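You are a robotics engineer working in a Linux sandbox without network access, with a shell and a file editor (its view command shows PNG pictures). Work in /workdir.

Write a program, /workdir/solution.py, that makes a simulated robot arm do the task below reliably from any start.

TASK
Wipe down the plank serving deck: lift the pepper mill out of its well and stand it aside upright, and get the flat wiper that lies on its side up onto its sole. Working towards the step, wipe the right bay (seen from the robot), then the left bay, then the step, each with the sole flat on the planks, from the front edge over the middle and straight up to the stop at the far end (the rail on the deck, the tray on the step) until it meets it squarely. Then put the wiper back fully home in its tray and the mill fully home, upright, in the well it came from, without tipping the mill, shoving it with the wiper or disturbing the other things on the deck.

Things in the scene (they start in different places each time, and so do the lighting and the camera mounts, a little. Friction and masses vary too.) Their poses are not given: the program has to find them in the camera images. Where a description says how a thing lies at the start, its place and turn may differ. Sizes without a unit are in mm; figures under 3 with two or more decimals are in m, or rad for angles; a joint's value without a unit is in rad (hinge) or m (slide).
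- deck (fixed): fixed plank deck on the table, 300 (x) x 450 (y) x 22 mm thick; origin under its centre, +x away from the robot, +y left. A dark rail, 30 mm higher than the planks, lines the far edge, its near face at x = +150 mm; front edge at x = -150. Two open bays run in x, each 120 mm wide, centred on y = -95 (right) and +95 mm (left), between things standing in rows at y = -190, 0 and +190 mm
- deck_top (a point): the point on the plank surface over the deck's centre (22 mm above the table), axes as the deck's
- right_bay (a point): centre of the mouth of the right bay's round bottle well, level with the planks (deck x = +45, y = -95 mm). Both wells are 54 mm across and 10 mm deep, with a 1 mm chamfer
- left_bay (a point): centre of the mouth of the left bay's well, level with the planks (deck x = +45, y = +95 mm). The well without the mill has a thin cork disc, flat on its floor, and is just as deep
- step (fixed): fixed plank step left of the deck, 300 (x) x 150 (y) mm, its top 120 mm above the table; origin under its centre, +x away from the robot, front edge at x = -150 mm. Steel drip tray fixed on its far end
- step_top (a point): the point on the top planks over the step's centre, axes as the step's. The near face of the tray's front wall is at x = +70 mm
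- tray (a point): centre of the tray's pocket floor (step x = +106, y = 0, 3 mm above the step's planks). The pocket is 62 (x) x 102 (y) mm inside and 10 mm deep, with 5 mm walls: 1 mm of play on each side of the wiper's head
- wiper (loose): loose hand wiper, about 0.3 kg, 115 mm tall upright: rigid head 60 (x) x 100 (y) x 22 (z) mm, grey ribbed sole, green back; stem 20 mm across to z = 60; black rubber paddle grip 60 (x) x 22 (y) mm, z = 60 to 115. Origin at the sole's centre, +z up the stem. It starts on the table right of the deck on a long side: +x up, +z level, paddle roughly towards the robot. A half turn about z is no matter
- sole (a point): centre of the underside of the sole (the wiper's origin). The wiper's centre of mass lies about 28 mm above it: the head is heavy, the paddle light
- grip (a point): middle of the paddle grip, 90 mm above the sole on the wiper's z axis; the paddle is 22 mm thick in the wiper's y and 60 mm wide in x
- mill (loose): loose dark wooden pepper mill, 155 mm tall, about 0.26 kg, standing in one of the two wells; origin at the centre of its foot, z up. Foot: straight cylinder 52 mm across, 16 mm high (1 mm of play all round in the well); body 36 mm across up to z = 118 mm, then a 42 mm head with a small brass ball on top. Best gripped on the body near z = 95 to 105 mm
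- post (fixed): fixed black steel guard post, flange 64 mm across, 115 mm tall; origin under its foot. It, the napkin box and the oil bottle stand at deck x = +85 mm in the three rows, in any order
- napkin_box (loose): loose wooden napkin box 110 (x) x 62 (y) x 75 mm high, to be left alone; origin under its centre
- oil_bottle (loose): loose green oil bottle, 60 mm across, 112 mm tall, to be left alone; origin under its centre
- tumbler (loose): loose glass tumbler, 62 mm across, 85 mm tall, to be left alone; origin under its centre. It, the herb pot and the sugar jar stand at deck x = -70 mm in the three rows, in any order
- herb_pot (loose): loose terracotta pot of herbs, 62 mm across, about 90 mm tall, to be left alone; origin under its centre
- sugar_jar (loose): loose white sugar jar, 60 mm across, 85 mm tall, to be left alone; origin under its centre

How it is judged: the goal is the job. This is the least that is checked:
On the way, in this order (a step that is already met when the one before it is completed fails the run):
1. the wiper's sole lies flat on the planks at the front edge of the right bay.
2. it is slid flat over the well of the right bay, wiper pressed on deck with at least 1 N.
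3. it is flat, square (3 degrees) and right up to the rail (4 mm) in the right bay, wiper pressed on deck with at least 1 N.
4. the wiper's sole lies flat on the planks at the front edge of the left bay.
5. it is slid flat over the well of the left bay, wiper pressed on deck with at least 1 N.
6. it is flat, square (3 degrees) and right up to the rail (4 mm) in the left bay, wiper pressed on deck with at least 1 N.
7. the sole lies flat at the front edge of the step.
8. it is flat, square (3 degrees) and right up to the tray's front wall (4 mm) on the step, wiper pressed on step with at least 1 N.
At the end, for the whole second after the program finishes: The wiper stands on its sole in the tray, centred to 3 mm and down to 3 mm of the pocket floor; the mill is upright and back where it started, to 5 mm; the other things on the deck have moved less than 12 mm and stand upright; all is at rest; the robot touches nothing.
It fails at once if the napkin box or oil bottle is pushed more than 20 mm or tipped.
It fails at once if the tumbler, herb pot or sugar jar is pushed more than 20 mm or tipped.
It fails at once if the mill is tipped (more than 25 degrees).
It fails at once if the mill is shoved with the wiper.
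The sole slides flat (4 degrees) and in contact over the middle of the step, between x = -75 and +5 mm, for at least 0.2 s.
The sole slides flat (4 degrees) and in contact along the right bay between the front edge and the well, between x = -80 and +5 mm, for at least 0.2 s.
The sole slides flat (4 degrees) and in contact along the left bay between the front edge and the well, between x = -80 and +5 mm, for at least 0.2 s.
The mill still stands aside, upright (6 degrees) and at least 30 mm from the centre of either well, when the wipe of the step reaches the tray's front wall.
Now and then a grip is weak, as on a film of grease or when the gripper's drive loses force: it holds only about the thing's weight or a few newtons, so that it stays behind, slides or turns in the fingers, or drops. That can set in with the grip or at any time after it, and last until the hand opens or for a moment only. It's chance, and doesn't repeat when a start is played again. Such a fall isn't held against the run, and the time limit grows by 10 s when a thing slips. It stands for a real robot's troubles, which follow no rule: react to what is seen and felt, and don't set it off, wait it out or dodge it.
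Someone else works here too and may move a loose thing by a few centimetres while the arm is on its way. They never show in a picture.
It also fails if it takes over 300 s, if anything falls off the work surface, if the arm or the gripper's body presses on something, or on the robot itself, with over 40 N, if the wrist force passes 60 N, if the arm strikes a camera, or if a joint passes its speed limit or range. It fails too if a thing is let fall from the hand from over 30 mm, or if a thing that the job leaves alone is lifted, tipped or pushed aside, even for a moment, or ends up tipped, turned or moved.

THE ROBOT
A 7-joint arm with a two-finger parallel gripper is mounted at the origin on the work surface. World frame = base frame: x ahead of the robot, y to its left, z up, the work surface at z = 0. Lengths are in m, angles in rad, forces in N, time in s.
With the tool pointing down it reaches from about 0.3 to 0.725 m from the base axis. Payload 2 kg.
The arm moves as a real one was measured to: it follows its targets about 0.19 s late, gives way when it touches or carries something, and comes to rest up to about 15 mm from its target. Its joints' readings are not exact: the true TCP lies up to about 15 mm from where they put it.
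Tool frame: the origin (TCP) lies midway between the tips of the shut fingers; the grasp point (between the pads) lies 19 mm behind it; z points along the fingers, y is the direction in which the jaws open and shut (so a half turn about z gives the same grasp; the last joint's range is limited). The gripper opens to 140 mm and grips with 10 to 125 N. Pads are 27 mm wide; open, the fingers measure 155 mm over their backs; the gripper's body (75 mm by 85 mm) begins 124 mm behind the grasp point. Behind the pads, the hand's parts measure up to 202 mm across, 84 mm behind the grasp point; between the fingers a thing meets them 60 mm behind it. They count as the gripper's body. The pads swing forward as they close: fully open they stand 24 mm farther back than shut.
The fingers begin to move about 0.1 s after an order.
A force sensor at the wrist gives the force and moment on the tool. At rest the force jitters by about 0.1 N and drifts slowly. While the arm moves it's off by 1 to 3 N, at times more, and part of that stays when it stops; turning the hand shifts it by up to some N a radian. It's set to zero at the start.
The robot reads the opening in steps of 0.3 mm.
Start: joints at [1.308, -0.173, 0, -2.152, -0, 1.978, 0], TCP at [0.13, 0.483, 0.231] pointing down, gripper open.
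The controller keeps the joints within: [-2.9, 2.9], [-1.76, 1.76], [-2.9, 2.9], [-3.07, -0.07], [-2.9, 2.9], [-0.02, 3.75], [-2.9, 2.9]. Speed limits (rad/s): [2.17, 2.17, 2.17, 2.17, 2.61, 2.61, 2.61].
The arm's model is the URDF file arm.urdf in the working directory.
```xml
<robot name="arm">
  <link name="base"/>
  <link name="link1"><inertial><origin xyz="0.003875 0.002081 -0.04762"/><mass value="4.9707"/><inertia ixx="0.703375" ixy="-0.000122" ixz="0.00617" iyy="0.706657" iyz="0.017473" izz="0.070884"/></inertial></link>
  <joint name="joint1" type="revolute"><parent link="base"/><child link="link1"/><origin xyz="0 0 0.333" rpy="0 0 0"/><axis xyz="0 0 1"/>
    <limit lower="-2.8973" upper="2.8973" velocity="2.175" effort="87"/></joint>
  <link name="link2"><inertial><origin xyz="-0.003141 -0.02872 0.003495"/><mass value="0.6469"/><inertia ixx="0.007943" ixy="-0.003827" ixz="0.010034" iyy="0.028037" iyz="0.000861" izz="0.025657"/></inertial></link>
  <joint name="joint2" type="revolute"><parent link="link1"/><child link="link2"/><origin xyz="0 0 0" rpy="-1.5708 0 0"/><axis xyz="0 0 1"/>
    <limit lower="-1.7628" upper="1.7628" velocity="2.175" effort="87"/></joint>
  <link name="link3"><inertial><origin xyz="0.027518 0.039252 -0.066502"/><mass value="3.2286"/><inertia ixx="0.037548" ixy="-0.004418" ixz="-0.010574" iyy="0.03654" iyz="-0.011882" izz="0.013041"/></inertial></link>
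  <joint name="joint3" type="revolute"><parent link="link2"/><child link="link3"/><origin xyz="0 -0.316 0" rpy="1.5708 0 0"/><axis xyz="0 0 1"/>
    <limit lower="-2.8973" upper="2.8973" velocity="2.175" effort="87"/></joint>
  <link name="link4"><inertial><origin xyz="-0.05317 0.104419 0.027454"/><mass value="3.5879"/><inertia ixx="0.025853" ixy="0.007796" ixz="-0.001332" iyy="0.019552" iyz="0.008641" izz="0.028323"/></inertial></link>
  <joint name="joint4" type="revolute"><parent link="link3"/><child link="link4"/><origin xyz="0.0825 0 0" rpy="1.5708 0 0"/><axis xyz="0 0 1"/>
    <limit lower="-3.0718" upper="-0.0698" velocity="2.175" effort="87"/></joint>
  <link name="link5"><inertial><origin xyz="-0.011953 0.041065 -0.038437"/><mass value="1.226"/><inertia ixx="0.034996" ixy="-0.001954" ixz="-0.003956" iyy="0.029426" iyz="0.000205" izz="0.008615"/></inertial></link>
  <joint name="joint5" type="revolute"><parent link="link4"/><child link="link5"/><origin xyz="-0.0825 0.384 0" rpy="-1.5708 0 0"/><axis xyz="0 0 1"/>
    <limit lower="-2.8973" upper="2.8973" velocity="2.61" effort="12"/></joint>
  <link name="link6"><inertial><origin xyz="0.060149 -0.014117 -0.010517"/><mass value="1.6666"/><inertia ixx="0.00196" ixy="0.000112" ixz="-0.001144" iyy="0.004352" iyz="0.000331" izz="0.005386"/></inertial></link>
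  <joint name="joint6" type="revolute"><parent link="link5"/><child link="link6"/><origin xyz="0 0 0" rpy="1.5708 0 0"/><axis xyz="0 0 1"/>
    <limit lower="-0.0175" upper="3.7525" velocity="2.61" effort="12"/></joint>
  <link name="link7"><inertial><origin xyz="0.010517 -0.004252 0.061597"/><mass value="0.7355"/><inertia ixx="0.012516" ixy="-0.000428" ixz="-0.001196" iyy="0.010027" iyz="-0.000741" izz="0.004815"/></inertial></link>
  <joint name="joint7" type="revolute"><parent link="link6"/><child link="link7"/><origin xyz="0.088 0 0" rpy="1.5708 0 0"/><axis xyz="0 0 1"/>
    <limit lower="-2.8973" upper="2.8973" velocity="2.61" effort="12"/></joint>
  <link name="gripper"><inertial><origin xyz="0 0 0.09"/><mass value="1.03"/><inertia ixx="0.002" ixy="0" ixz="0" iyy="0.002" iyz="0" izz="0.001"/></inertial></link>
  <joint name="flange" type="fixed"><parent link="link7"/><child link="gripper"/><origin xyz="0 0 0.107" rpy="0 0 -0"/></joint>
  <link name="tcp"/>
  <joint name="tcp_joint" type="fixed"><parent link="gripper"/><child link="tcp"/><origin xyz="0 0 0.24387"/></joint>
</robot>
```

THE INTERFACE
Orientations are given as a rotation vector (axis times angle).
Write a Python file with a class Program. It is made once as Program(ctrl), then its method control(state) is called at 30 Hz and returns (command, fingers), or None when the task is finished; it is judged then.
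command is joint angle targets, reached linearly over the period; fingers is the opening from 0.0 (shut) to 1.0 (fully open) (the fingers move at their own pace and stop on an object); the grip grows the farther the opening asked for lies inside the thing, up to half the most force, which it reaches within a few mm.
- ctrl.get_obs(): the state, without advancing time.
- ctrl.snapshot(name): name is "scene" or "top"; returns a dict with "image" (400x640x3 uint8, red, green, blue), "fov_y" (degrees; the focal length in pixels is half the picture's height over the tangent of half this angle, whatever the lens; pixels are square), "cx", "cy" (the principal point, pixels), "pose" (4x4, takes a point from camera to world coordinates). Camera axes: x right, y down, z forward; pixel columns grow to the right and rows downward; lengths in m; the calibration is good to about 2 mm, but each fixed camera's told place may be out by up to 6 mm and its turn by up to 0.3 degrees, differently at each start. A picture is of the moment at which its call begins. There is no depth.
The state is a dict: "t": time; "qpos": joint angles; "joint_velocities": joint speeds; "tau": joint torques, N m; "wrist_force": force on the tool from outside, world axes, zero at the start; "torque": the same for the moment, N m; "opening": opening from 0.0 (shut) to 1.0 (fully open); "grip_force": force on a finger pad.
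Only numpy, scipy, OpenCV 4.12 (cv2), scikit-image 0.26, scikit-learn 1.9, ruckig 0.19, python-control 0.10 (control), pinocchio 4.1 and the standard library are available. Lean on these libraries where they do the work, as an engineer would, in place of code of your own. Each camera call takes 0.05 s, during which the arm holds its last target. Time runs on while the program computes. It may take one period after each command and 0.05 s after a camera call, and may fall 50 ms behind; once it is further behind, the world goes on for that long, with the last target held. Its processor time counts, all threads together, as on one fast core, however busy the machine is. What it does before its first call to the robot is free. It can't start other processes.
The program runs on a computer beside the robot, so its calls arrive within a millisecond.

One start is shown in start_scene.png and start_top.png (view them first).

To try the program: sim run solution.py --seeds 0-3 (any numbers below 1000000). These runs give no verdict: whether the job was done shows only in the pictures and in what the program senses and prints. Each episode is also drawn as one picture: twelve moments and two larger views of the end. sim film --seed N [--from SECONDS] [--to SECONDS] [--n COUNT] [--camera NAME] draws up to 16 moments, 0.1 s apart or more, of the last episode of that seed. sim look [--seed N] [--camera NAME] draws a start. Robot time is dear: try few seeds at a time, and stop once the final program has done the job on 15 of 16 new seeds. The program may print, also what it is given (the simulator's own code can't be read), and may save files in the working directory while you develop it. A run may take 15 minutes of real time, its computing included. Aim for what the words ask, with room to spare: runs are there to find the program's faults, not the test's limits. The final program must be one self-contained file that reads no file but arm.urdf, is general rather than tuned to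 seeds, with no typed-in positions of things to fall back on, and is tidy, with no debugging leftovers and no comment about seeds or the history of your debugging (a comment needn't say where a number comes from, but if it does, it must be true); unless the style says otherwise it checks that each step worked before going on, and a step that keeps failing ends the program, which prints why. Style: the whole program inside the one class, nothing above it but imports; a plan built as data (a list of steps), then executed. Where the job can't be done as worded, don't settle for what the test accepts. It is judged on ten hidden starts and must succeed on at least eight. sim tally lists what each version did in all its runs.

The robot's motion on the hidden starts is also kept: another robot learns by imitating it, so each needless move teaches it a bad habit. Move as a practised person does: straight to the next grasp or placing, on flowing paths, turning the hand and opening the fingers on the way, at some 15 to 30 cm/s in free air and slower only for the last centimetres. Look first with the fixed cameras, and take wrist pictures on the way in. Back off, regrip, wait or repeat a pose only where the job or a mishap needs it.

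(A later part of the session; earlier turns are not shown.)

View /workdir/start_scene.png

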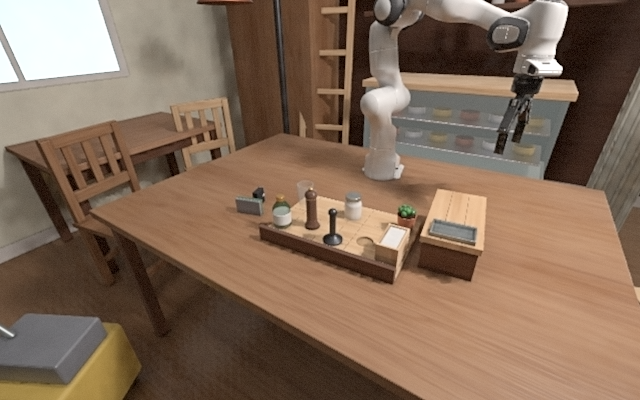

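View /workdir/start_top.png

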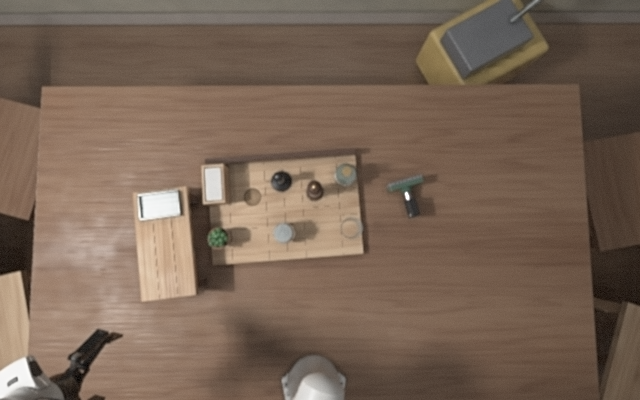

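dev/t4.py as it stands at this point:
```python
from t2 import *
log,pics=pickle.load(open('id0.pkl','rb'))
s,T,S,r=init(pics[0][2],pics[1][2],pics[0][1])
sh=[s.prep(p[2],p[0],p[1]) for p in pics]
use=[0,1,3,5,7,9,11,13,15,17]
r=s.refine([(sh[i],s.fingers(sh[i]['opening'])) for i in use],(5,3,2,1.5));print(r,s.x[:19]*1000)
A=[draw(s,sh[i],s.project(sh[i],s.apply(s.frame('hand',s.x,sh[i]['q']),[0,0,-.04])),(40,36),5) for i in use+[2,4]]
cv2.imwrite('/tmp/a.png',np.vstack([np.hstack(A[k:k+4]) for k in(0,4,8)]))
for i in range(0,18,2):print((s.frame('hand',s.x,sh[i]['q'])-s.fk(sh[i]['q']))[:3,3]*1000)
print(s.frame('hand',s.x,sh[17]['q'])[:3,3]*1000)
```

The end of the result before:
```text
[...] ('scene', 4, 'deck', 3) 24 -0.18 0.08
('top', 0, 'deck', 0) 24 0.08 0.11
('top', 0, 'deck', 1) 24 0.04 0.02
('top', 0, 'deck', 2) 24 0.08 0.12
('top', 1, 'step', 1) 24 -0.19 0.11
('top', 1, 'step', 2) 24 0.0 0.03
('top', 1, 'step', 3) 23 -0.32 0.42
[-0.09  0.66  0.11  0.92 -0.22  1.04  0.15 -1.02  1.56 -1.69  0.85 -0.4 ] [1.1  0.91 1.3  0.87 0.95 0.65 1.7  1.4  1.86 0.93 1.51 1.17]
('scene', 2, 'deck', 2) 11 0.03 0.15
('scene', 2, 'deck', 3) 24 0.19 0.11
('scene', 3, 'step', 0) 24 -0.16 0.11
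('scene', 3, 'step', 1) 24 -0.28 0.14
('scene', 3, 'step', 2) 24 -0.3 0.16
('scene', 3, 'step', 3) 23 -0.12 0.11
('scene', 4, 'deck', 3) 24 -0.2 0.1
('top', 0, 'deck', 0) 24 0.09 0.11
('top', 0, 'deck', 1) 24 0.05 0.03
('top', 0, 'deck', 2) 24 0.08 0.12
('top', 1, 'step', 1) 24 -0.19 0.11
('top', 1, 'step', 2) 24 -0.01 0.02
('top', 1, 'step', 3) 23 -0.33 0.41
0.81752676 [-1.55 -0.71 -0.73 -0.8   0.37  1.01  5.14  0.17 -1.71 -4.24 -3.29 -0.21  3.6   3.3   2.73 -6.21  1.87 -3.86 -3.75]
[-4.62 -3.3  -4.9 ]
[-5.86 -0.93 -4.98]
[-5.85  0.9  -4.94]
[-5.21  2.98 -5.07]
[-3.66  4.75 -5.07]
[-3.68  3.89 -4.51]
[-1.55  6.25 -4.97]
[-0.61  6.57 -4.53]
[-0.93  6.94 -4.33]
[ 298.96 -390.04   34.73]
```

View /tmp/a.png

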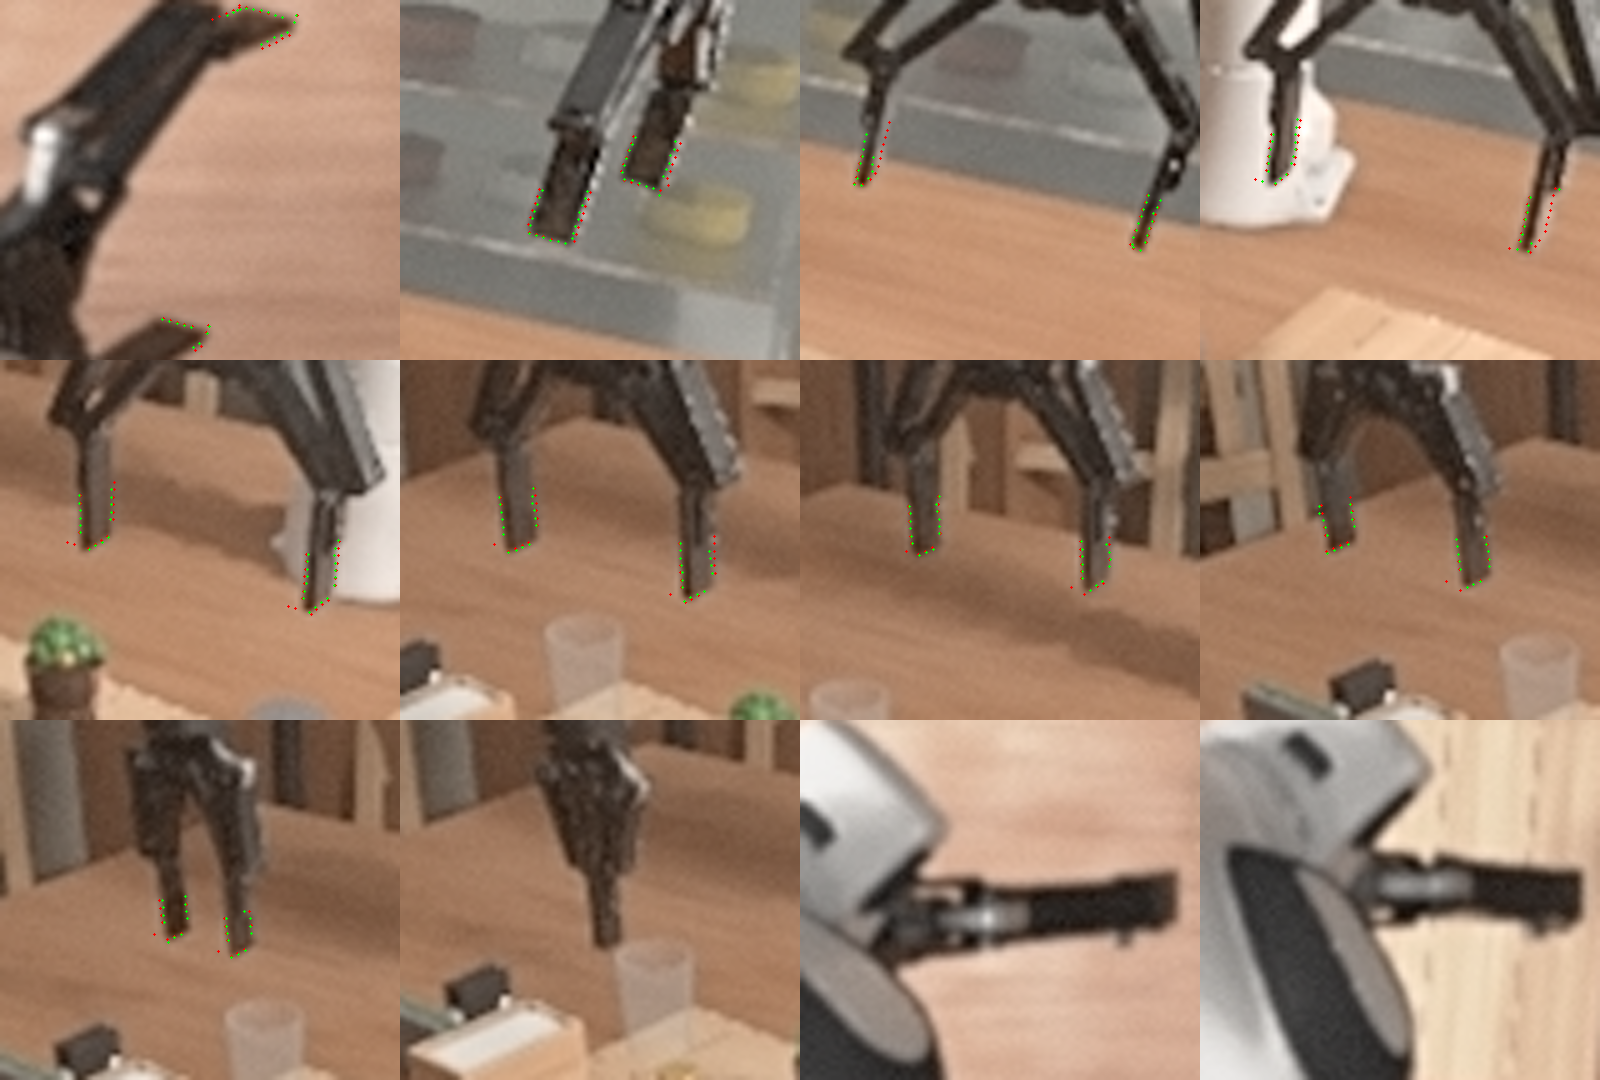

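```bash
cd /workdir; cat > solution.py <<'E'
from collections import deque
from itertools import product

import cv2
import numpy as np
import pinocchio as pin


class Program:
    """Wipes the serving deck and the step, then puts the wiper and the mill back.

    The plan is a list of steps. Each step is a generator that queues waypoints
    and yields once per control period, while the servo follows the waypoints.
    Poses are 4x4 matrices. The hand's frame is the tool's, at the grasp point.
    """

    class Mishap(Exception):
        """A step did not work out."""

    TRIES = 4

    # Sizes of the things and the gripper (m), and weights (N).
    DECK_TOP, STEP_TOP, RAIL_TOP, ROWS_TOP = 0.022, 0.120, 0.052, 0.137
    FRONT, RAIL, TRAY_WALL = -0.150, 0.150, 0.070
    WELL_X, BAY_Y, TRAY_X, TRAY_FLOOR, POCKET_DEPTH = 0.045, 0.095, 0.106, 0.123, 0.010
    HEAD = np.array([0.030, 0.050])
    HEIGHT = {"mill": 0.155, "wiper": 0.115}
    THICKNESS = {"mill": 0.036, "wiper": 0.022}
    GRIP_HEIGHT = {"mill": 0.098, "wiper": 0.085}
    WEIGHT = {"mill": 2.55, "wiper": 2.95, None: 0.0}
    STROKE, GRASP_BACK, FLANGE_BACK = 0.140, 0.019, 0.225

    # Speeds (m/s, rad/s).
    FAST, STEADY, WIPE, CREEP, TURN, JOINT_SPEED = 0.28, 0.18, 0.14, 0.025, 1.0, 1.5

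    # The arm's impedance, delay and friction, fitted to logged motion.
    JOINT_STIFFNESS = np.array([40, 30, 50, 25, 35, 25, 10.0])
    JOINT_DAMPING = np.array([5.6, 7.5, 7.0, 6.3, 3.0, 2.8, 1.5])
    HAND_STIFFNESS = np.repeat([400.0, 15.0], 3)
    HAND_DAMPING = np.repeat([36.0, 1.8], 3)
    ROTOR_INERTIA = np.array([0.2, 0.2, 0.12, 0.11, 0.04, 0.035, 0.04])
    FRICTION = np.array([0.65, 1.0, 0.62, 0.93, 0.8, 0.6, 0.4])
    TORQUE_BIAS = np.array([-0.2, -1.0, -0.2, 0.42, 0.0, -0.04, 0.02])
    DELAY, BLEND, TICK = 0.098, 0.36, 1 / 60

    # Layout of the estimate: errors of the cameras and joints, then planar poses.
    PART = {"top": slice(0, 6), "scene": slice(6, 12), "hand": slice(12, 19),
            "deck": slice(19, 22), "step": slice(22, 25), "thing": slice(25, 28)}
    SPREAD = np.r_[([0.003] * 3 + [0.003] * 3) * 2, [0.005] * 7, [0.01, 0.01, 0.1] * 3]

    DOWN = np.diag([1.0, -1.0, -1.0, 1.0])

    def __init__(self, ctrl):
        cv2.setNumThreads(1)
        self.ctrl = ctrl
        self.model = pin.buildModelFromUrdf("arm.urdf")
        self.model.armature[:] = self.ROTOR_INERTIA
        self.model.gravity.setZero()
        self.data = self.model.createData()
        tcp = self.model.frames[self.model.getFrameId("tcp")]
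        self.grasp_frame = self.model.addFrame(pin.Frame(
            "grasp", tcp.parentJoint, tcp.placement * pin.SE3(self.pose(z=-self.GRASP_BACK)), pin.OP_FRAME))
        self.data = self.model.createData()

        self.solids = {
            "wiper": [self.box((-0.03, 0.03), (-0.05, 0.05), (0, 0.022)),
                      self.lathe((0.010, 0.022), (0.010, 0.060)),
                      self.box((-0.03, 0.03), (-0.011, 0.011), (0.060, 0.115))],
            "mill": [self.lathe((0.026, 0), (0.026, 0.016), (0.018, 0.030)),
                     self.lathe((0.018, 0.016), (0.018, 0.118)),
                     self.lathe((0.018, 0.118), (0.021, 0.130), (0.012, 0.145))]}
        self.estimate = np.zeros(len(self.SPREAD))
        self.covariance = np.diag(self.SPREAD ** 2)
        self.anchor = {}
        self.where = {}
        self.well = None

        self.held = None
        self.in_hand = None
        self.width = self.STROKE
        self.state = None
        self.route = deque()
        self.soft = np.zeros((3, 3))
        self.push = np.zeros(3)
        self.push_now = np.zeros(3)
        self.push_trim = np.zeros(3)
        self.torque_trim = np.zeros(7)
        self.tare = np.zeros(3)
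        self.feeling = False
        self.load = 0.0
        self.task = self.execute(self.plan())

    # ------------------------------------------------------------------ plan

    def plan(self):
        """Rows of: what to do, the thing it needs in the hand, the action, its arguments."""
        return [
            ("survey the table", None, self.survey, ()),
            ("stand the mill aside", "mill", self.stand_mill_aside, ()),
            ("get the wiper onto its sole", "wiper", self.stand_wiper_up, (-self.BAY_Y,)),
            ("wipe the right bay", "wiper", self.wipe, ("deck", -self.BAY_Y, self.DECK_TOP, self.RAIL)),
            ("wipe the left bay", "wiper", self.wipe, ("deck", self.BAY_Y, self.DECK_TOP, self.RAIL)),
            ("wipe the step", "wiper", self.wipe, ("step", 0.0, self.STEP_TOP, self.TRAY_WALL)),
            ("put the wiper in its tray", "wiper", self.stow_wiper, ()),
            ("put the mill in its well", "mill", self.return_mill, ()),
            ("withdraw", None, self.withdraw, ()),
        ]

    def execute(self, plan):
        for what, thing, action, arguments in plan:
            for attempt in range(self.TRIES):
                try:
                    if attempt:
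                        yield from self.recover(thing)
                    if thing and self.held != thing:
                        yield from self.take(thing)
                    yield from action(*arguments)
                    break
                except self.Mishap as mishap:
                    print(f"{self.now:.1f} s, {what}: {mishap}")
                    self.halt()
            else:
                print(f"Stopped: could not {what}.")
                return
        print(f"Done after {self.now:.1f} s.")

    def control(self, state):
        if self.state is None:
            self.state = state
            self.leader_q = state["qpos"].copy()
            self.clock = self.served = self.now
            self.halt()
        self.state = state
        try:
            next(self.task)
        except StopIteration:
            return None
        return self.servo(), self.width / self.STROKE

    # ----------------------------------------------------------------- steps

    def survey(self):
        """Find the deck, the step, both loose things and the true place of the fingers."""
        top, scene = shots = [self.shoot("top"), self.shoot("scene")]
        turns = np.radians(np.arange(-15, 16, 3))
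        for name, around, span in (("deck", self.pose(0.5), (0.2, 0.3)),
                                   ("step", None, (0.15, 0.1))):
            around = self.frame("deck") @ self.pose(y=0.35) if around is None else around
            slab = self.fixture_marks("top")[name == "step"][1]
            self.anchor[name], score = self.search(top, slab, "plank", around, around, span, 0.008, turns)
            if score < 0.4:
                raise self.Mishap(f"the {name} is not in sight")
        deck = self.frame("deck")
        marks = [(shot, self.fixture_marks(shot["name"])) for shot in shots]
        if self.refine(marks, (7, 5, 3, 1.5)) < 0.5:
            raise self.Mishap("the two cameras disagree about the deck and the step")
        self.refine([(shot, self.finger_marks(shot)) for shot in shots], (8, 6, 4, 2.5, 1.5))

        deck = self.frame("deck")
        wells = [deck @ self.pose(self.WELL_X, y, self.DECK_TOP - self.POCKET_DEPTH)
                 for y in (-self.BAY_Y, self.BAY_Y)]
        body = self.lathe((0.008, 0.05), (0.008, 0.10))
        self.well = max(wells, key=lambda well: sum(
            self.sample(shot["dark"], self.project(shot, self.apply(well, body))[None]).mean() for shot in shots))
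        self.where["mill"] = self.well
        lying = deck @ self.pose(0.05, -0.40, self.HEAD[0], pitch=-np.pi / 2)
        self.where["wiper"], score = self.locate(top, "wiper", lying, 0.15, 0.7)
        if score < 0.5:
            raise self.Mishap("the wiper is not in sight")
        yield

    def take(self, thing):
        """Reach for a thing, watching it and the fingers on the way, and grip it."""
        grasp = self.grasp_for(thing)
        beside = np.linalg.norm(grasp[:3, 3] - self.hand()[:3, 3]) < 0.03
        if beside:
            self.go(grasp, self.STEADY)
        else:
            rise = self.clear_above()
            self.route.clear()
            if rise is not None:
                self.go(rise, self.FAST)
            self.queue_approach(thing)
            looked = self.now
            while len(self.route) > 1:
                if len(self.route) <= 3 and self.now - looked > 0.4:
                    self.width = self.THICKNESS[thing] + 0.045
                    self.watch(thing)
                    looked = self.now
                    self.queue_approach(thing, len(self.route))
                yield from self.wait()
        yield from self.arrive(0.1)
        yield from self.grip(thing)

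    def stand_mill_aside(self):
        """Lift the mill over the rail and stand it on the table just behind."""
        deck = self.frame("deck")
        lane = self.relative("deck", self.well)[1, 3]
        spot = deck @ self.pose(self.RAIL + 0.068, lane)
        yield from self.hop(spot, self.RAIL_TOP + 0.028, 0.008)
        yield from self.touch(spot, (0, 0, -1))
        yield from self.release()

    def stand_wiper_up(self, lane):
        """Swing the wiper upright on the way to the mouth of the bay and stand it there."""
        deck = self.frame("deck")
        spot = deck @ self.pose(self.FRONT + self.HEAD[0], lane, self.DECK_TOP)
        start = self.relative("deck", self.hand())
        high = self.DECK_TOP + 0.025
        lift = self.pose(z=0.025) @ self.hand()
        swing = self.hand_for(deck @ self.pose(0, 0, high, pitch=-0.45))
        swing[:3, 3] = self.apply(deck, (self.FRONT - 0.045, min(start[1, 3] + 0.05, -0.28), high + 0.085))
        self.go(lift, self.STEADY)
        self.go(swing, self.FAST)
        self.carry(deck @ self.pose(self.FRONT - 0.012, lane, high), self.FAST)
        self.carry(spot @ self.pose(z=0.010), self.WIPE)
        yield from self.touch(spot, (0, 0, -1))
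        yield from self.release(0.028)

    def wipe(self, name, lane, height, stop):
        """One stroke, pressed on the planks, from the front edge up to the stop."""
        base = self.frame(name)
        start = base @ self.pose(self.FRONT + self.HEAD[0] - 0.002, lane, height)
        end = base @ self.pose(stop - self.HEAD[0], lane, height)
        self.queue_transfer(start)
        yield from self.touch(start, (0, 0, -1))
        self.press(base, (None, None, -4.0))
        self.carry(end @ self.pose(-0.012), self.WIPE)
        yield from self.touch(end, base[:3, 0], 4.0)
        self.press(base, (5.0, None, -4.0))
        yield from self.wait(0.3)
        self.press()

    def stow_wiper(self):
        step = self.frame("step")
        home = step @ self.pose(self.TRAY_X, 0, self.TRAY_FLOOR)
        self.carry(self.pose(z=0.026) @ self.carried() @ self.pose(-0.003), self.WIPE)
        yield from self.seat(home, self.HEAD, (0.07, 0.042), 0.004)
        yield from self.release()

    def return_mill(self):
        yield from self.hop(self.well, self.RAIL_TOP + 0.028, 0.030)
        yield from self.seat(self.well, (0.026, 0.0), (0.0, 0.0), 0.0)
        yield from self.release()

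    def withdraw(self):
        self.go(self.clear_above(), self.FAST)
        yield from self.arrive()

    def recover(self, thing):
        raise self.Mishap("no recovery")
        yield

    # ---------------------------------------------------------------- skills

    def grasp_for(self, thing):
        """The hand's pose for gripping a thing as it now stands or lies."""
        place = self.where[thing]
        deck = self.frame("deck")
        centre = self.apply(place, (0, 0, self.GRIP_HEIGHT[thing]))
        if thing == "mill":
            heading, tilt = deck[:3, 0], 0.2
        elif place[2, 2] > 0.7:
            heading, tilt = place[:3, 0] * np.sign(place[:3, 0] @ deck[:3, 0]), 1.2 * (deck[0, 3] - 0.5)
        else:
            heading, tilt = -place[:3, 2], 0.58
            centre += (0, 0, 0.004)
        return self.pose(*centre, np.arctan2(heading[1], heading[0]), -tilt) @ self.DOWN

    def top_of(self, thing):
        return max(self.apply(self.where[thing], solid)[:, 2].max() for solid in self.solids[thing])

    def clear_above(self):
        """The hand's pose once it has risen clear of what stands around it."""
        hand = self.hand()
        tops = [self.top_of(thing) for thing, place in self.where.items()
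                if np.linalg.norm(place[:2, 3] - hand[:2, 3]) < 0.12]
        rise = max([self.ROWS_TOP] + tops) + 0.06 - hand[2, 3]
        return self.pose(z=rise) @ hand if rise > 0 else None

    def queue_approach(self, thing, legs=None):
        """Queue the legs down to the grasp, or put fresh ones in place of the last few."""
        grasp = self.grasp_for(thing)
        above = max(self.top_of(thing), self.ROWS_TOP) + 0.06 - grasp[2, 3]
        fresh = [(self.pose(z=above) @ grasp, self.FAST), (self.pose(z=0.015) @ grasp, self.STEADY), (grasp, 0.08)]
        if legs:
            self.route.clear()
            fresh = fresh[-legs:]
        for pose, speed in fresh:
            self.go(pose, speed)

    def watch(self, thing):
        """Take one picture on the way in, for the fingers and for the thing."""
        shot = self.shoot("scene")
        self.refine([(shot, self.finger_marks(shot))], (3, 2, 1.5))

    def grip(self, thing):
        self.width = self.THICKNESS[thing] - 0.012
        began = self.now
        while self.state["grip_force"] < 30 and self.now - began < 0.9:
            yield
        gap = self.state["opening"] * self.STROKE
        if not -0.004 < gap - self.THICKNESS[thing] < 0.009:
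            raise self.Mishap(f"the fingers closed to {gap * 1000:.0f} mm")
        hand = self.hand()
        place = np.linalg.inv(hand) @ self.where[thing]
        self.held, self.gap = thing, gap
        self.in_hand = self.between_jaws(place)

    @classmethod
    def between_jaws(cls, place):
        """A thing's pose in the hand once the pads have centred and squared it."""
        up = place[:3, 2] * (1, 0, 1)
        side = np.array([0, np.sign(place[1, 1]), 0])
        up /= np.linalg.norm(up)
        result = np.eye(4)
        result[:3] = np.c_[np.cross(side, up), side, up, place[:3, 3] * (1, 0, 1)]
        return result

    def release(self, slack=0.035):
        self.where[self.held] = self.carried()
        self.width = self.THICKNESS[self.held] + slack
        self.held = None
        self.press()
        yield from self.wait(0.2)

    def hop(self, spot, height, hover):
        """Queue a carry straight up, across at the given height and down to just over a spot."""
        for place in (self.carried(), spot):
            self.carry(self.pose(z=height - place[2, 3]) @ place, self.STEADY)
        self.carry(self.pose(z=hover) @ spot, self.STEADY)
        yield

    def queue_transfer(self, start):
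        """Queue the carry to the start of a stroke: low, back down the bay and round the rows."""
        deck = self.frame("deck")
        here, there = self.relative("deck", self.carried()), self.relative("deck", start)
        if np.linalg.norm(here[:3, 3] - there[:3, 3]) < 0.012:
            return
        x, y, z = here[:3, 3]
        self.carry(deck @ self.pose(x - 0.015, y, z + 0.015), self.STEADY)
        if there[2, 3] > self.ROWS_TOP / 2:
            self.carry(deck @ self.pose(-0.09, y, there[2, 3] + 0.03), self.FAST)
            self.carry(self.pose(z=0.028) @ start, self.FAST)
        else:
            for lane in (y, there[1, 3]):
                self.carry(deck @ self.pose(self.FRONT - 0.008, lane, z + 0.02), self.FAST)
        self.carry(self.pose(z=0.008) @ start, self.WIPE)

    def touch(self, place, direction, force=3.5, beyond=0.012):
        """Finish the queued legs, then creep to a place until the carried thing meets it."""
        direction = np.asarray(direction, float)
        self.carry(self.pose(*direction * beyond) @ place, self.CREEP)
        recent = deque(maxlen=9)
        while True:
            short = (place[:3, 3] - self.carried()[:3, 3]) @ direction
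            resistance = -self.state["wrist_force"] @ direction
            if len(self.route) <= 1:
                self.feeling = True
                if resistance - np.median(recent or resistance) > force:
                    break
            if len(self.route) > 1 or short > 0.006 or not recent:
                recent.append(resistance)
            if self.arrived():
                raise self.Mishap("met nothing")
            yield from self.wait()
        self.log("touch", short=short)
        self.in_hand[:3, 3] += self.hand()[:3, :3].T @ direction * short
        self.halt(self.hand_for(place))

    def seat(self, home, toe, lean, margin):
        """Put the carried thing in its pocket toe first, then level it as it goes down."""
        toe = np.r_[toe, 0]
        towards = np.sign(toe)
        tilted = self.pose(*toe) @ self.pose(pitch=lean[0], roll=-lean[1]) @ self.pose(*-toe)
        short = home @ self.pose(*-margin * towards)
        self.carry(short @ self.pose(z=self.POCKET_DEPTH + 0.012) @ tilted, self.WIPE)
        self.carry(short @ self.pose(z=self.POCKET_DEPTH + 0.004) @ tilted, self.WIPE)
        self.carry(short @ self.pose(z=-0.004) @ tilted, self.CREEP)

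        def height():
            return self.carried()[2, 3] - home[2, 3]

        while len(self.route) > 1:
            yield from self.wait()
        self.feeling = True
        while self.felt()[2] < 3.0 and not self.arrived():
            yield from self.wait()
        self.log("rim", height=height(), off=(np.linalg.inv(home) @ self.carried())[:2, 3])
        if height() > 0.003:
            level = self.pose(z=height() - tilted[2, 3])
            self.halt(self.hand_for(short @ level @ tilted))
            self.press(home, (4.0 * towards[0], 4.0 * towards[1], -3.0))
            self.carry(home @ level @ tilted, 0.015)
            began = self.now
            while height() > 0.0065:
                if self.now - began > 2.0:
                    raise self.Mishap("it sticks on the rim")
                yield from self.wait()
            self.log("in", height=height(), off=(np.linalg.inv(home) @ self.carried())[:2, 3])
        self.route.clear()
        self.press(home, (0.0, 0.0, -4.0))
        shift = (self.carried()[:3, 3] - home[:3, 3]) * (1, 1, 0)
        self.carry(self.pose(*shift) @ home, 0.04)
        began = self.now
        while not (self.arrived(0.1) and height() < 0.002 and self.felt()[2] > 2.5):
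            if self.now - began > 2.0:
                raise self.Mishap("it does not go fully home")
            yield from self.wait()
        self.log("home", height=height(), off=(np.linalg.inv(home) @ self.carried())[:2, 3])

    def log(self, *a, **k):
        pass

    # ---------------------------------------------------------------- motion

    @property
    def now(self):
        return self.state["t"]

    def hand(self):
        return self.forward(self.state["qpos"] + self.estimate[self.PART["hand"]])

    def carried(self):
        return self.hand() @ self.in_hand

    def hand_for(self, place):
        return place @ np.linalg.inv(self.in_hand)

    def felt(self):
        return self.state["wrist_force"] - self.tare

    def go(self, hand, speed):
        self.route.append((self.coordinates(hand), speed))

    def carry(self, place, speed):
        self.go(self.hand_for(place), speed)

    def arrived(self, early=0.0):
        return not self.route and self.now > self.moved + self.BLEND - early

    def arrive(self, early=0.0):
        while not self.arrived(early):
            yield from self.wait()

    def wait(self, seconds=0.0):
        """Let at least one period pass, on guard against knocks and a lost grip."""
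        until = self.now + seconds
        while True:
            yield
            if np.linalg.norm(self.felt()) > 25:
                raise self.Mishap("ran into something")
            if self.held and abs(self.state["opening"] * self.STROKE - self.gap) > 0.007:
                raise self.Mishap(f"the {self.held} slipped")
            if self.now >= until:
                return

    def halt(self, hand=None):
        """Drop the route and hold the given pose, or else the present one."""
        offset = self.estimate[self.PART["hand"]]
        self.route.clear()
        if hand is None:
            hand, self.leader_q = self.hand(), self.state["qpos"] + offset
            self.press()
        for _ in range(4):
            self.leader_q = self.inverse(hand, self.leader_q)
        self.leader = self.coordinates(hand)
        self.trail = deque([self.leader_q - offset] * 40, maxlen=40)
        self.moved = self.now - self.BLEND

    def press(self, frame=None, forces=(None, None, None)):
        """Control the force, not the position, along those axes of a frame that are given one."""
        axes = np.eye(3) if frame is None else frame[:3, :3]
        self.soft = axes @ np.diag([float(force is not None) for force in forces]) @ axes.T
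        self.push = axes @ [force or 0.0 for force in forces]
        self.feeling = frame is not None

    def lead(self):
        """Run the leading point along the route; the arm follows a smoothed trail of it."""
        while self.clock < self.now + self.DELAY + 2 * self.TICK:
            self.clock += self.TICK
            goal, speed = self.route[0] if self.route else (self.leader, 1.0)
            gap = goal - self.leader
            needs = max(np.linalg.norm(gap[:3]) / speed, np.linalg.norm(gap[3:]) / self.TURN, self.TICK)
            share = self.TICK / needs
            step = self.inverse(self.pose(*self.leader + share * gap) @ self.DOWN, self.leader_q) - self.leader_q
            excess = max(1.0, np.abs(step).max() / (self.JOINT_SPEED * self.TICK))
            self.leader = self.leader + share / excess * gap
            self.leader_q = self.leader_q + step / excess
            self.trail.append(self.leader_q - self.estimate[self.PART["hand"]])
            if self.route:
                self.moved = self.clock
                if share / excess > 0.999:
                    self.route.popleft()

    def reference(self, time):
        age = (time - self.clock) / self.BLEND + np.arange(len(self.trail))[::-1] * self.TICK / self.BLEND
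        weights = np.sin(np.pi * np.clip(age, 0, 1)) ** 3
        return weights @ np.array(self.trail) / weights.sum()

    def servo(self):
        """Joint targets that make the soft, late arm follow the reference and press as asked."""
        self.lead()
        dt, self.served = min(self.now - self.served, 0.1), self.now
        before, ahead, after = (self.reference(self.now + self.DELAY + k * 2 * self.TICK) for k in (-1, 0, 1))
        velocity = (after - before) / (4 * self.TICK)
        acceleration = (after - 2 * ahead + before) / (2 * self.TICK) ** 2

        q = self.state["qpos"]
        jacobian = self.jacobian(q)
        flange = jacobian.copy()
        flange[:3] += pin.skew(self.FLANGE_BACK * self.forward(q)[:3, 2]) @ jacobian[3:]
        stiffness = np.diag(self.JOINT_STIFFNESS) + flange.T * self.HAND_STIFFNESS @ flange
        damping = np.diag(self.JOINT_DAMPING) + flange.T * self.HAND_DAMPING @ flange

        error = self.reference(self.now) - q
        give = np.linalg.solve(jacobian @ jacobian.T + 1e-4 * np.eye(6), jacobian).T[:, :3]
        error -= give @ self.soft @ jacobian[:3] @ error
        self.torque_trim += np.clip(self.TRIM * stiffness @ error, -2.0, 2.0) * dt
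        self.torque_trim = np.clip(self.torque_trim, -1.2 * self.FRICTION, 1.2 * self.FRICTION)

        if not self.feeling:
            self.tare += (self.state["wrist_force"] - self.tare) * dt / 0.3
        self.load += (self.WEIGHT[self.held] - self.load) * dt / 0.15
        self.push_now += (self.push - self.push_now) * dt / 0.1
        self.push_trim += (self.soft @ (self.push_now + self.felt()) * 3.0 - (self.push_trim - self.soft @ self.push_trim) * 8.0) * dt
        self.push_trim = np.clip(self.push_trim, -8.0, 8.0)

        torque = (pin.rnea(self.model, self.data, ahead, velocity, acceleration) + damping @ velocity
                  + self.COMP * self.FRICTION * np.tanh(velocity / 0.008 + error / self.E0)
                  + self.TORQUE_BIAS + self.torque_trim
                  + jacobian[:3].T @ (self.push_now + self.push_trim + (0, 0, self.load)))
        return ahead + self.GAIN * error + np.linalg.solve(stiffness, torque)

    TRIM, COMP, E0, GAIN = 2.0, 0.85, 0.003, 0.5

    # ------------------------------------------------------------ kinematics

    @staticmethod
    def pose(x=0.0, y=0.0, z=0.0, yaw=0.0, pitch=0.0, roll=0.0):
        result = np.eye(4)
        result[:3, :3] = pin.rpy.rpyToMatrix(float(roll), float(pitch), float(yaw))
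        result[:3, 3] = x, y, z
        return result

    @classmethod
    def coordinates(cls, hand):
        """The arguments of pose() that give a hand's pose, counted from pointing down."""
        return np.r_[hand[:3, 3], pin.rpy.matrixToRpy((hand @ cls.DOWN)[:3, :3].copy())[::-1]]

    @staticmethod
    def apply(pose, points):
        return np.asarray(points) @ pose[:3, :3].T + pose[:3, 3]

    def relative(self, name, pose):
        return np.linalg.inv(self.frame(name)) @ pose

    def forward(self, q):
        pin.framesForwardKinematics(self.model, self.data, q)
        return self.data.oMf[self.grasp_frame].homogeneous.copy()

    def jacobian(self, q):
        return pin.computeFrameJacobian(self.model, self.data, q, self.grasp_frame, pin.LOCAL_WORLD_ALIGNED).copy()

    def inverse(self, hand, q):
        """One damped Newton step to a pose; the spare freedom keeps the elbow upright."""
        now = self.forward(q)
        error = np.r_[hand[:3, 3] - now[:3, 3], pin.log3(hand[:3, :3] @ now[:3, :3].T)]
        jacobian = self.jacobian(q)
        posture = -0.03 * q * (np.arange(7) == 2)
        step = posture + jacobian.T @ np.linalg.solve(jacobian @ jacobian.T + 1e-5 * np.eye(6), error - jacobian @ posture)
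        return np.clip(q + step, self.model.lowerPositionLimit + 0.05, self.model.upperPositionLimit - 0.05)

    # ---------------------------------------------------------------- vision

    @staticmethod
    def box(x, y, z):
        return np.array(list(product(x, y, z)), float)

    @staticmethod
    def lathe(*rings):
        angle = np.linspace(0, 2 * np.pi, 16, endpoint=False)
        return np.vstack([np.c_[r * np.cos(angle), r * np.sin(angle), np.full(16, z)] for r, z in rings])

    def fixture_marks(self, camera):
        """Marks are rows of: frame, convex solids, the channel they stand out in, a filter on their outline."""
        deck = self.box((-0.15, 0.15), (-0.225, 0.225), (0, self.DECK_TOP))
        step = self.box((-0.15, 0.15), (-0.075, 0.075), (self.STEP_TOP - 0.02, self.STEP_TOP))
        rail = self.box((self.RAIL, self.RAIL + 0.001), (-0.225, 0.225), (self.DECK_TOP, self.RAIL_TOP))
        marks = [("deck", [deck], "light", lambda p: (p[:, 2] > self.DECK_TOP - 1e-4) & (p[:, 0] < 0.149)),
                 ("step", [step], "light", lambda p: (p[:, 2] > self.STEP_TOP - 1e-4) | (camera == "scene"))]
        if camera == "scene":
            marks.append(("deck", [rail], "dark", lambda p: (p[:, 2] > self.RAIL_TOP - 1e-4) & (abs(p[:, 1]) < 0.22)))
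        return marks

    def finger_marks(self, shot):
        half = shot["opening"] * self.STROKE / 2
        tip = self.GRASP_BACK - 0.1 * (1 - np.sqrt(1 - (half / 0.1 - 0.049) ** 2))
        pads = [self.box((-0.0135, 0.0135), (side * half, side * (half + 0.007)), (tip - 0.05, tip)) for side in (-1, 1)]
        return [("hand", pads, "dark", lambda p: p[:, 2] > tip - 0.03)]

    def shoot(self, name):
        """A picture, with the arm's state at its moment and channels in which the things stand out."""
        state = self.ctrl.get_obs()
        shot = dict(self.ctrl.snapshot(name), name=name, q=state["qpos"], opening=state["opening"])
        self.state = self.ctrl.get_obs()
        image = cv2.GaussianBlur(shot["image"].astype(np.float32), (0, 0), 0.6)
        grey = cv2.cvtColor(image, cv2.COLOR_RGB2GRAY)
        grey /= grey[150:350:4, 150:500:4].mean()
        red, green, blue = cv2.split(cv2.log(image + 4))
        shot.update(focal=len(image) / 2 / np.tan(np.radians(shot["fov_y"]) / 2), light=grey, dark=-grey,
                    cool=green - red, plank=cv2.blur(10 * green - 6 * red - 4 * blue, (3, 3)))
        return shot

    def frame(self, name, estimate=None, q=None):
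        part = (self.estimate if estimate is None else estimate)[self.PART[name]]
        if name == "hand":
            return self.forward(q + part)
        motion = self.pose(part[0], part[1], 0, part[2])
        if name == "thing":
            plane, place = self.anchor[name]
            return plane @ motion @ np.linalg.inv(plane) @ place
        return self.anchor[name] @ motion

    def project(self, shot, points, estimate=None):
        error = (self.estimate if estimate is None else estimate)[self.PART[shot["name"]]]
        seen = (points - shot["pose"][:3, 3] - error[:3]) @ (pin.exp3(error[3:]) @ shot["pose"][:3, :3])
        return seen[..., :2] / seen[..., 2:] * shot["focal"] + (shot["cx"], shot["cy"])

    @staticmethod
    def sample(channel, pixels):
        return cv2.remap(channel, pixels.astype(np.float32), None, cv2.INTER_LINEAR, borderMode=cv2.BORDER_REPLICATE)

    def outline(self, shot, place, solids, count):
        """Points on the silhouette of a union of convex solids, and its outward normals in the picture."""
        hulls = []
        for solid in solids:
            pixels = self.project(shot, self.apply(place, solid)).astype(np.float32)
            order = cv2.convexHull(pixels, returnPoints=False).ravel()
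            hulls.append((solid[np.r_[order, order[0]]], pixels[np.r_[order, order[0]]]))
        spacing = sum(cv2.arcLength(pixels, False) for _, pixels in hulls) / count
        points, normals = [], []
        for corners, pixels in hulls:
            sides = np.diff(pixels, axis=0)
            lengths = np.linalg.norm(sides, axis=1) + 1e-9
            along = np.r_[0, np.cumsum(lengths)]
            at = np.arange(spacing / 2, along[-1], spacing)
            for distance, k in zip(at, np.searchsorted(along, at) - 1):
                share = (distance - along[k]) / lengths[k]
                pixel = tuple(map(float, pixels[k] + share * sides[k]))
                if all(other is pixels or cv2.pointPolygonTest(other, pixel, True) < -1.5 for _, other in hulls):
                    points.append(corners[k] + share * (corners[k + 1] - corners[k]))
                    normals.append((sides[k, 1] / lengths[k], -sides[k, 0] / lengths[k]))
        return np.reshape(points, (-1, 3)), np.reshape(normals, (-1, 2))

    def in_view(self, shot, points):
        """Which points are in the picture, and hidden neither by the arm nor by the rows on the deck."""
        hand = self.frame("hand", q=shot["q"])
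        joints = [self.data.oMi[i].translation.copy() for i in (2, 4, 5, 7)]
        balls = np.vstack([
            np.c_[np.linspace(joints[:-1], joints[1:], 6).reshape(-1, 3), np.full(18, 0.085)],
            np.c_[self.apply(hand, self.box([0], [0], (-0.38, -0.26, -0.2, -0.14))), (0.06, 0.065, 0.05, 0.05)],
            np.c_[self.apply(self.frame("deck"), self.box((-0.07, 0.085), (-0.19, 0, 0.19), (0.05, 0.095))),
                  np.full(12, 0.036)]])
        rays, centres = points - shot["pose"][:3, 3], balls[:, :3] - shot["pose"][:3, 3]
        reach = np.linalg.norm(rays, axis=1, keepdims=True)
        along = rays / reach @ centres.T
        hidden = (along < reach) & ((centres ** 2).sum(1) - along ** 2 < balls[:, 3] ** 2)
        pixels = self.project(shot, points)
        return ~hidden.any(1) & (pixels > 4).all(1) & (pixels < np.subtract(shot["light"].shape[::-1], 5)).all(1)

    def search(self, shot, solids, channel, plane, place, span, pitch, turns):
        """Try a grid of shifts and turns in a plane; give the pose whose outline has most contrast."""
        shifts = self.box(*(np.arange(-round(s / pitch), round(s / pitch) + 1) * pitch for s in span), [0]) @ plane[:3, :3].T
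        best = (place, -np.inf)
        for turn in turns:
            turned = plane @ self.pose(yaw=turn) @ np.linalg.inv(plane) @ place
            points, normals = self.outline(shot, turned, solids, 48)
            pixels = self.project(shot, self.apply(turned, points) + shifts[:, None])
            probe = normals * max(2.0, pitch / 0.003)
            contrast = self.sample(shot[channel], pixels - probe) - self.sample(shot[channel], pixels + probe)
            scores = np.tanh(contrast / 0.25).mean(1)
            if scores.max() > best[1]:
                best = (self.pose(*shifts[scores.argmax()]) @ turned, scores.max())
        return best

    def refine(self, sightings, windows):
        """Kalman update of the estimate from the edges near the marks; gives the share of them that fit."""
        groups = []
        for shot, marks in sightings:
            for name, solids, channel, wanted in marks:
                place = self.frame(name, q=shot["q"])
                points, normals = self.outline(shot, place, solids, 110)
                keep = wanted(points) & self.in_view(shot, self.apply(place, points))
                if keep.sum() < 5:
                    continue
                points = points[keep]
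                pixels = self.project(shot, self.apply(place, points))
                slope = np.zeros(pixels.shape + self.estimate.shape)
                for i in np.r_[self.PART[shot["name"]], self.PART[name]]:
                    nudged = self.estimate + 1e-5 * (np.arange(len(self.estimate)) == i)
                    moved = self.project(shot, self.apply(self.frame(name, nudged, shot["q"]), points), nudged)
                    slope[..., i] = (moved - pixels) / 1e-5
                groups.append((shot[channel], pixels, normals[keep], slope))
        if not groups:
            return 0.0
        design = np.vstack([np.einsum("ni,nij->nj", normals, slope) for _, _, normals, slope in groups])
        prior, change = np.linalg.inv(self.covariance), np.zeros_like(self.estimate)
        for window in windows:
            across = np.arange(-window - 0.5, window + 0.6, 0.5)
            profile = np.vstack([
                self.sample(channel, (pixels + slope @ change)[:, None] + normals[:, None] * across[:, None])
                for channel, pixels, normals, slope in groups])
            drop = profile[:, :-2] - profile[:, 2:]
            peak = np.clip(drop.argmax(1), 1, drop.shape[1] - 2)
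            left, mid, right = np.take_along_axis(drop, peak[:, None] + (-1, 0, 1), 1).T
            found = design @ change + across[peak + 1] + 0.25 * (left - right) / np.minimum(left - 2 * mid + right, -1e-6)
            trust = (peak == drop.argmax(1)) * np.clip((mid - 0.02) / 0.05, 0, 1)
            for _ in range(4):
                weight = trust / (1 + ((found - design @ change) / (window / 3)) ** 2)
                information = prior + design.T * weight @ design
                change = np.linalg.solve(information, design.T @ (weight * found))
        self.estimate = self.estimate + change
        self.covariance = np.linalg.inv(information)
        self.dbg = (sightings, groups, change, found - design @ change, trust)
        return np.mean(trust * (np.abs(found - design @ change) < 1.0))

    def locate(self, shot, thing, place, span, turn, plane=None):
        """A loose thing's pose and its score, sought in a plane (level unless given) around a guess."""
        channel = "cool" if thing == "wiper" else "dark"
        plane = self.pose(*self.apply(place, (0, 0, 0.04))) if plane is None else plane
        turns = np.linspace(-turn, turn, 2 * round(turn / 0.14) + 1)
        found, score = self.search(shot, self.solids[thing], channel, plane, place, (span, span), 0.005, turns)
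        kept = self.estimate, self.covariance
        self.anchor["thing"] = (found @ np.linalg.inv(place) @ plane, found)
        self.covariance = np.diag(self.SPREAD ** 2 * np.where(np.arange(len(self.SPREAD)) < 25, 1e-6, 1))
        self.refine([(shot, [("thing", self.solids[thing], channel, lambda p: True)])], (3, 2, 1.5))
        found = self.frame("thing")
        self.estimate, self.covariance = kept
        return found, score
E
cd dev; cat > t5.py <<'E'
import sys,os,pickle,time,numpy as np,cv2
os.chdir('/workdir');sys.path.insert(0,'.')
from solution import Program
np.set_printoptions(precision=1,suppress=True,linewidth=220)
class C:
    def __init__(s,d):s.d=d
    def get_obs(s):return s.d['st']
    def snapshot(s,n):return s.d[n]
def overlay(p,shot,place,solids,half=(40,30),k=5):
    P,n=p.outline(shot,place,solids,70);uv=p.project(shot,p.apply(place,P));u,v=uv.mean(0).astype(int)
    im=cv2.copyMakeBorder(np.ascontiguousarray(shot['image'][...,::-1]),300,300,300,300,0)
    o=cv2.resize(im[v+300-half[1]:v+300+half[1],u+300-half[0]:u+300+half[0]],None,fx=k,fy=k,interpolation=cv2.INTER_CUBIC)
    for a,ok in zip(uv,p.in_view(shot,p.apply(place,P))): cv2.circle(o,tuple(((a-[u-half[0],v-half[1]]+.5)*k-.5).round().astype(int)),1,(0,255,0) if ok else (0,0,255),-1)
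    return o
if __name__=='__main__':
  A=[]
  for i in range(24):
    d=pickle.load(open(f'dev/data/s{i}.pkl','rb'));p=Program(C(d));p.state=d['st']
    sc=[];o1=p.search;o2=p.refine
    p.search=lambda *a:(lambda r:(sc.append(round(float(r[1]),2)),r)[1])(o1(*a));p.refine=lambda *a:(lambda r:(sc.append(round(float(r),2)),r)[1])(o2(*a))
    t=time.process_time();next(p.survey());t=time.process_time()-t
    T,S=p.shoot('top'),p.shoot('scene')
    print(i,round(t,2),sc,(p.hand()-p.forward(d['st']['qpos']))[:3,3]*1000,p.relative('deck',p.well)[1,3].round(3),p.relative('deck',p.where['wiper'])[:2,3]*1000,np.degrees(np.arctan2(*-p.relative('deck',p.where['wiper'])[1::-1,2])).round(1),p.relative('deck',p.frame('step'))[:2,3]*1000)
    A.append(np.hstack([overlay(p,sh,p.hand(),p.finger_marks(sh)[0][1],(28,36),3) for sh in(T,S)]+[overlay(p,T,p.where['wiper'],p.solids['wiper'],(24,27),4),overlay(p,S,p.well,p.solids['mill'],(14,27),4)]))
  cv2.imwrite('/tmp/a.png',np.vstack([np.hstack(A[k:k+3]) for k in range(0,24,3)]))
E
python t5.py
```

View /tmp/a.png

```text
0 0.27 [0.92, 0.97, 0.96, 0.86, 0.57, 0.34] [-4.9 -0.6 -4.4] 0.095 [  42.1 -355.2] -2.7 [-64.8 319.3]
1 0.28 [0.84, 0.91, 0.88, 0.87, 0.53, 0.49] [-3.  -1.7 -4.2] 0.095 [  70.3 -344.6] 2.4 [-40.1 328.3]
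2 0.26 [0.86, 0.83, 0.89, 0.82, 0.53, 0.38] [-3.3 -1.7 -4.7] -0.095 [  73.  -353.7] 5.1 [-50.2 325.3]
3 0.26 [0.84, 0.9, 0.91, 0.74, 0.52, 0.44] [-3.7 -3.  -6.2] 0.095 [  58.8 -354.9] -1.4 [-75.6 321.9]
4 0.25 [0.87, 0.88, 0.94, 0.91, 0.54, 0.49] [-2.8 -2.2 -5. ] -0.095 [  86.2 -366.1] 10.6 [-77.6 319.8]
5 0.27 [0.88, 0.87, 0.86, 0.8, 0.51, 0.38] [-3.9 -1.7 -3.7] -0.095 [  71.3 -355.3] 0.4 [-51.1 320.2]
Traceback (most recent call last):
  File "/workdir/dev/t5.py", line 21, in <module>
    t=time.process_time();next(p.survey());t=time.process_time()-t
                          ~~~~^^^^^^^^^^^^
  File "/workdir/solution.py", line 169, in survey
    raise self.Mishap("the wiper is not in sight")
solution.Program.Mishap: the wiper is not in sight
```

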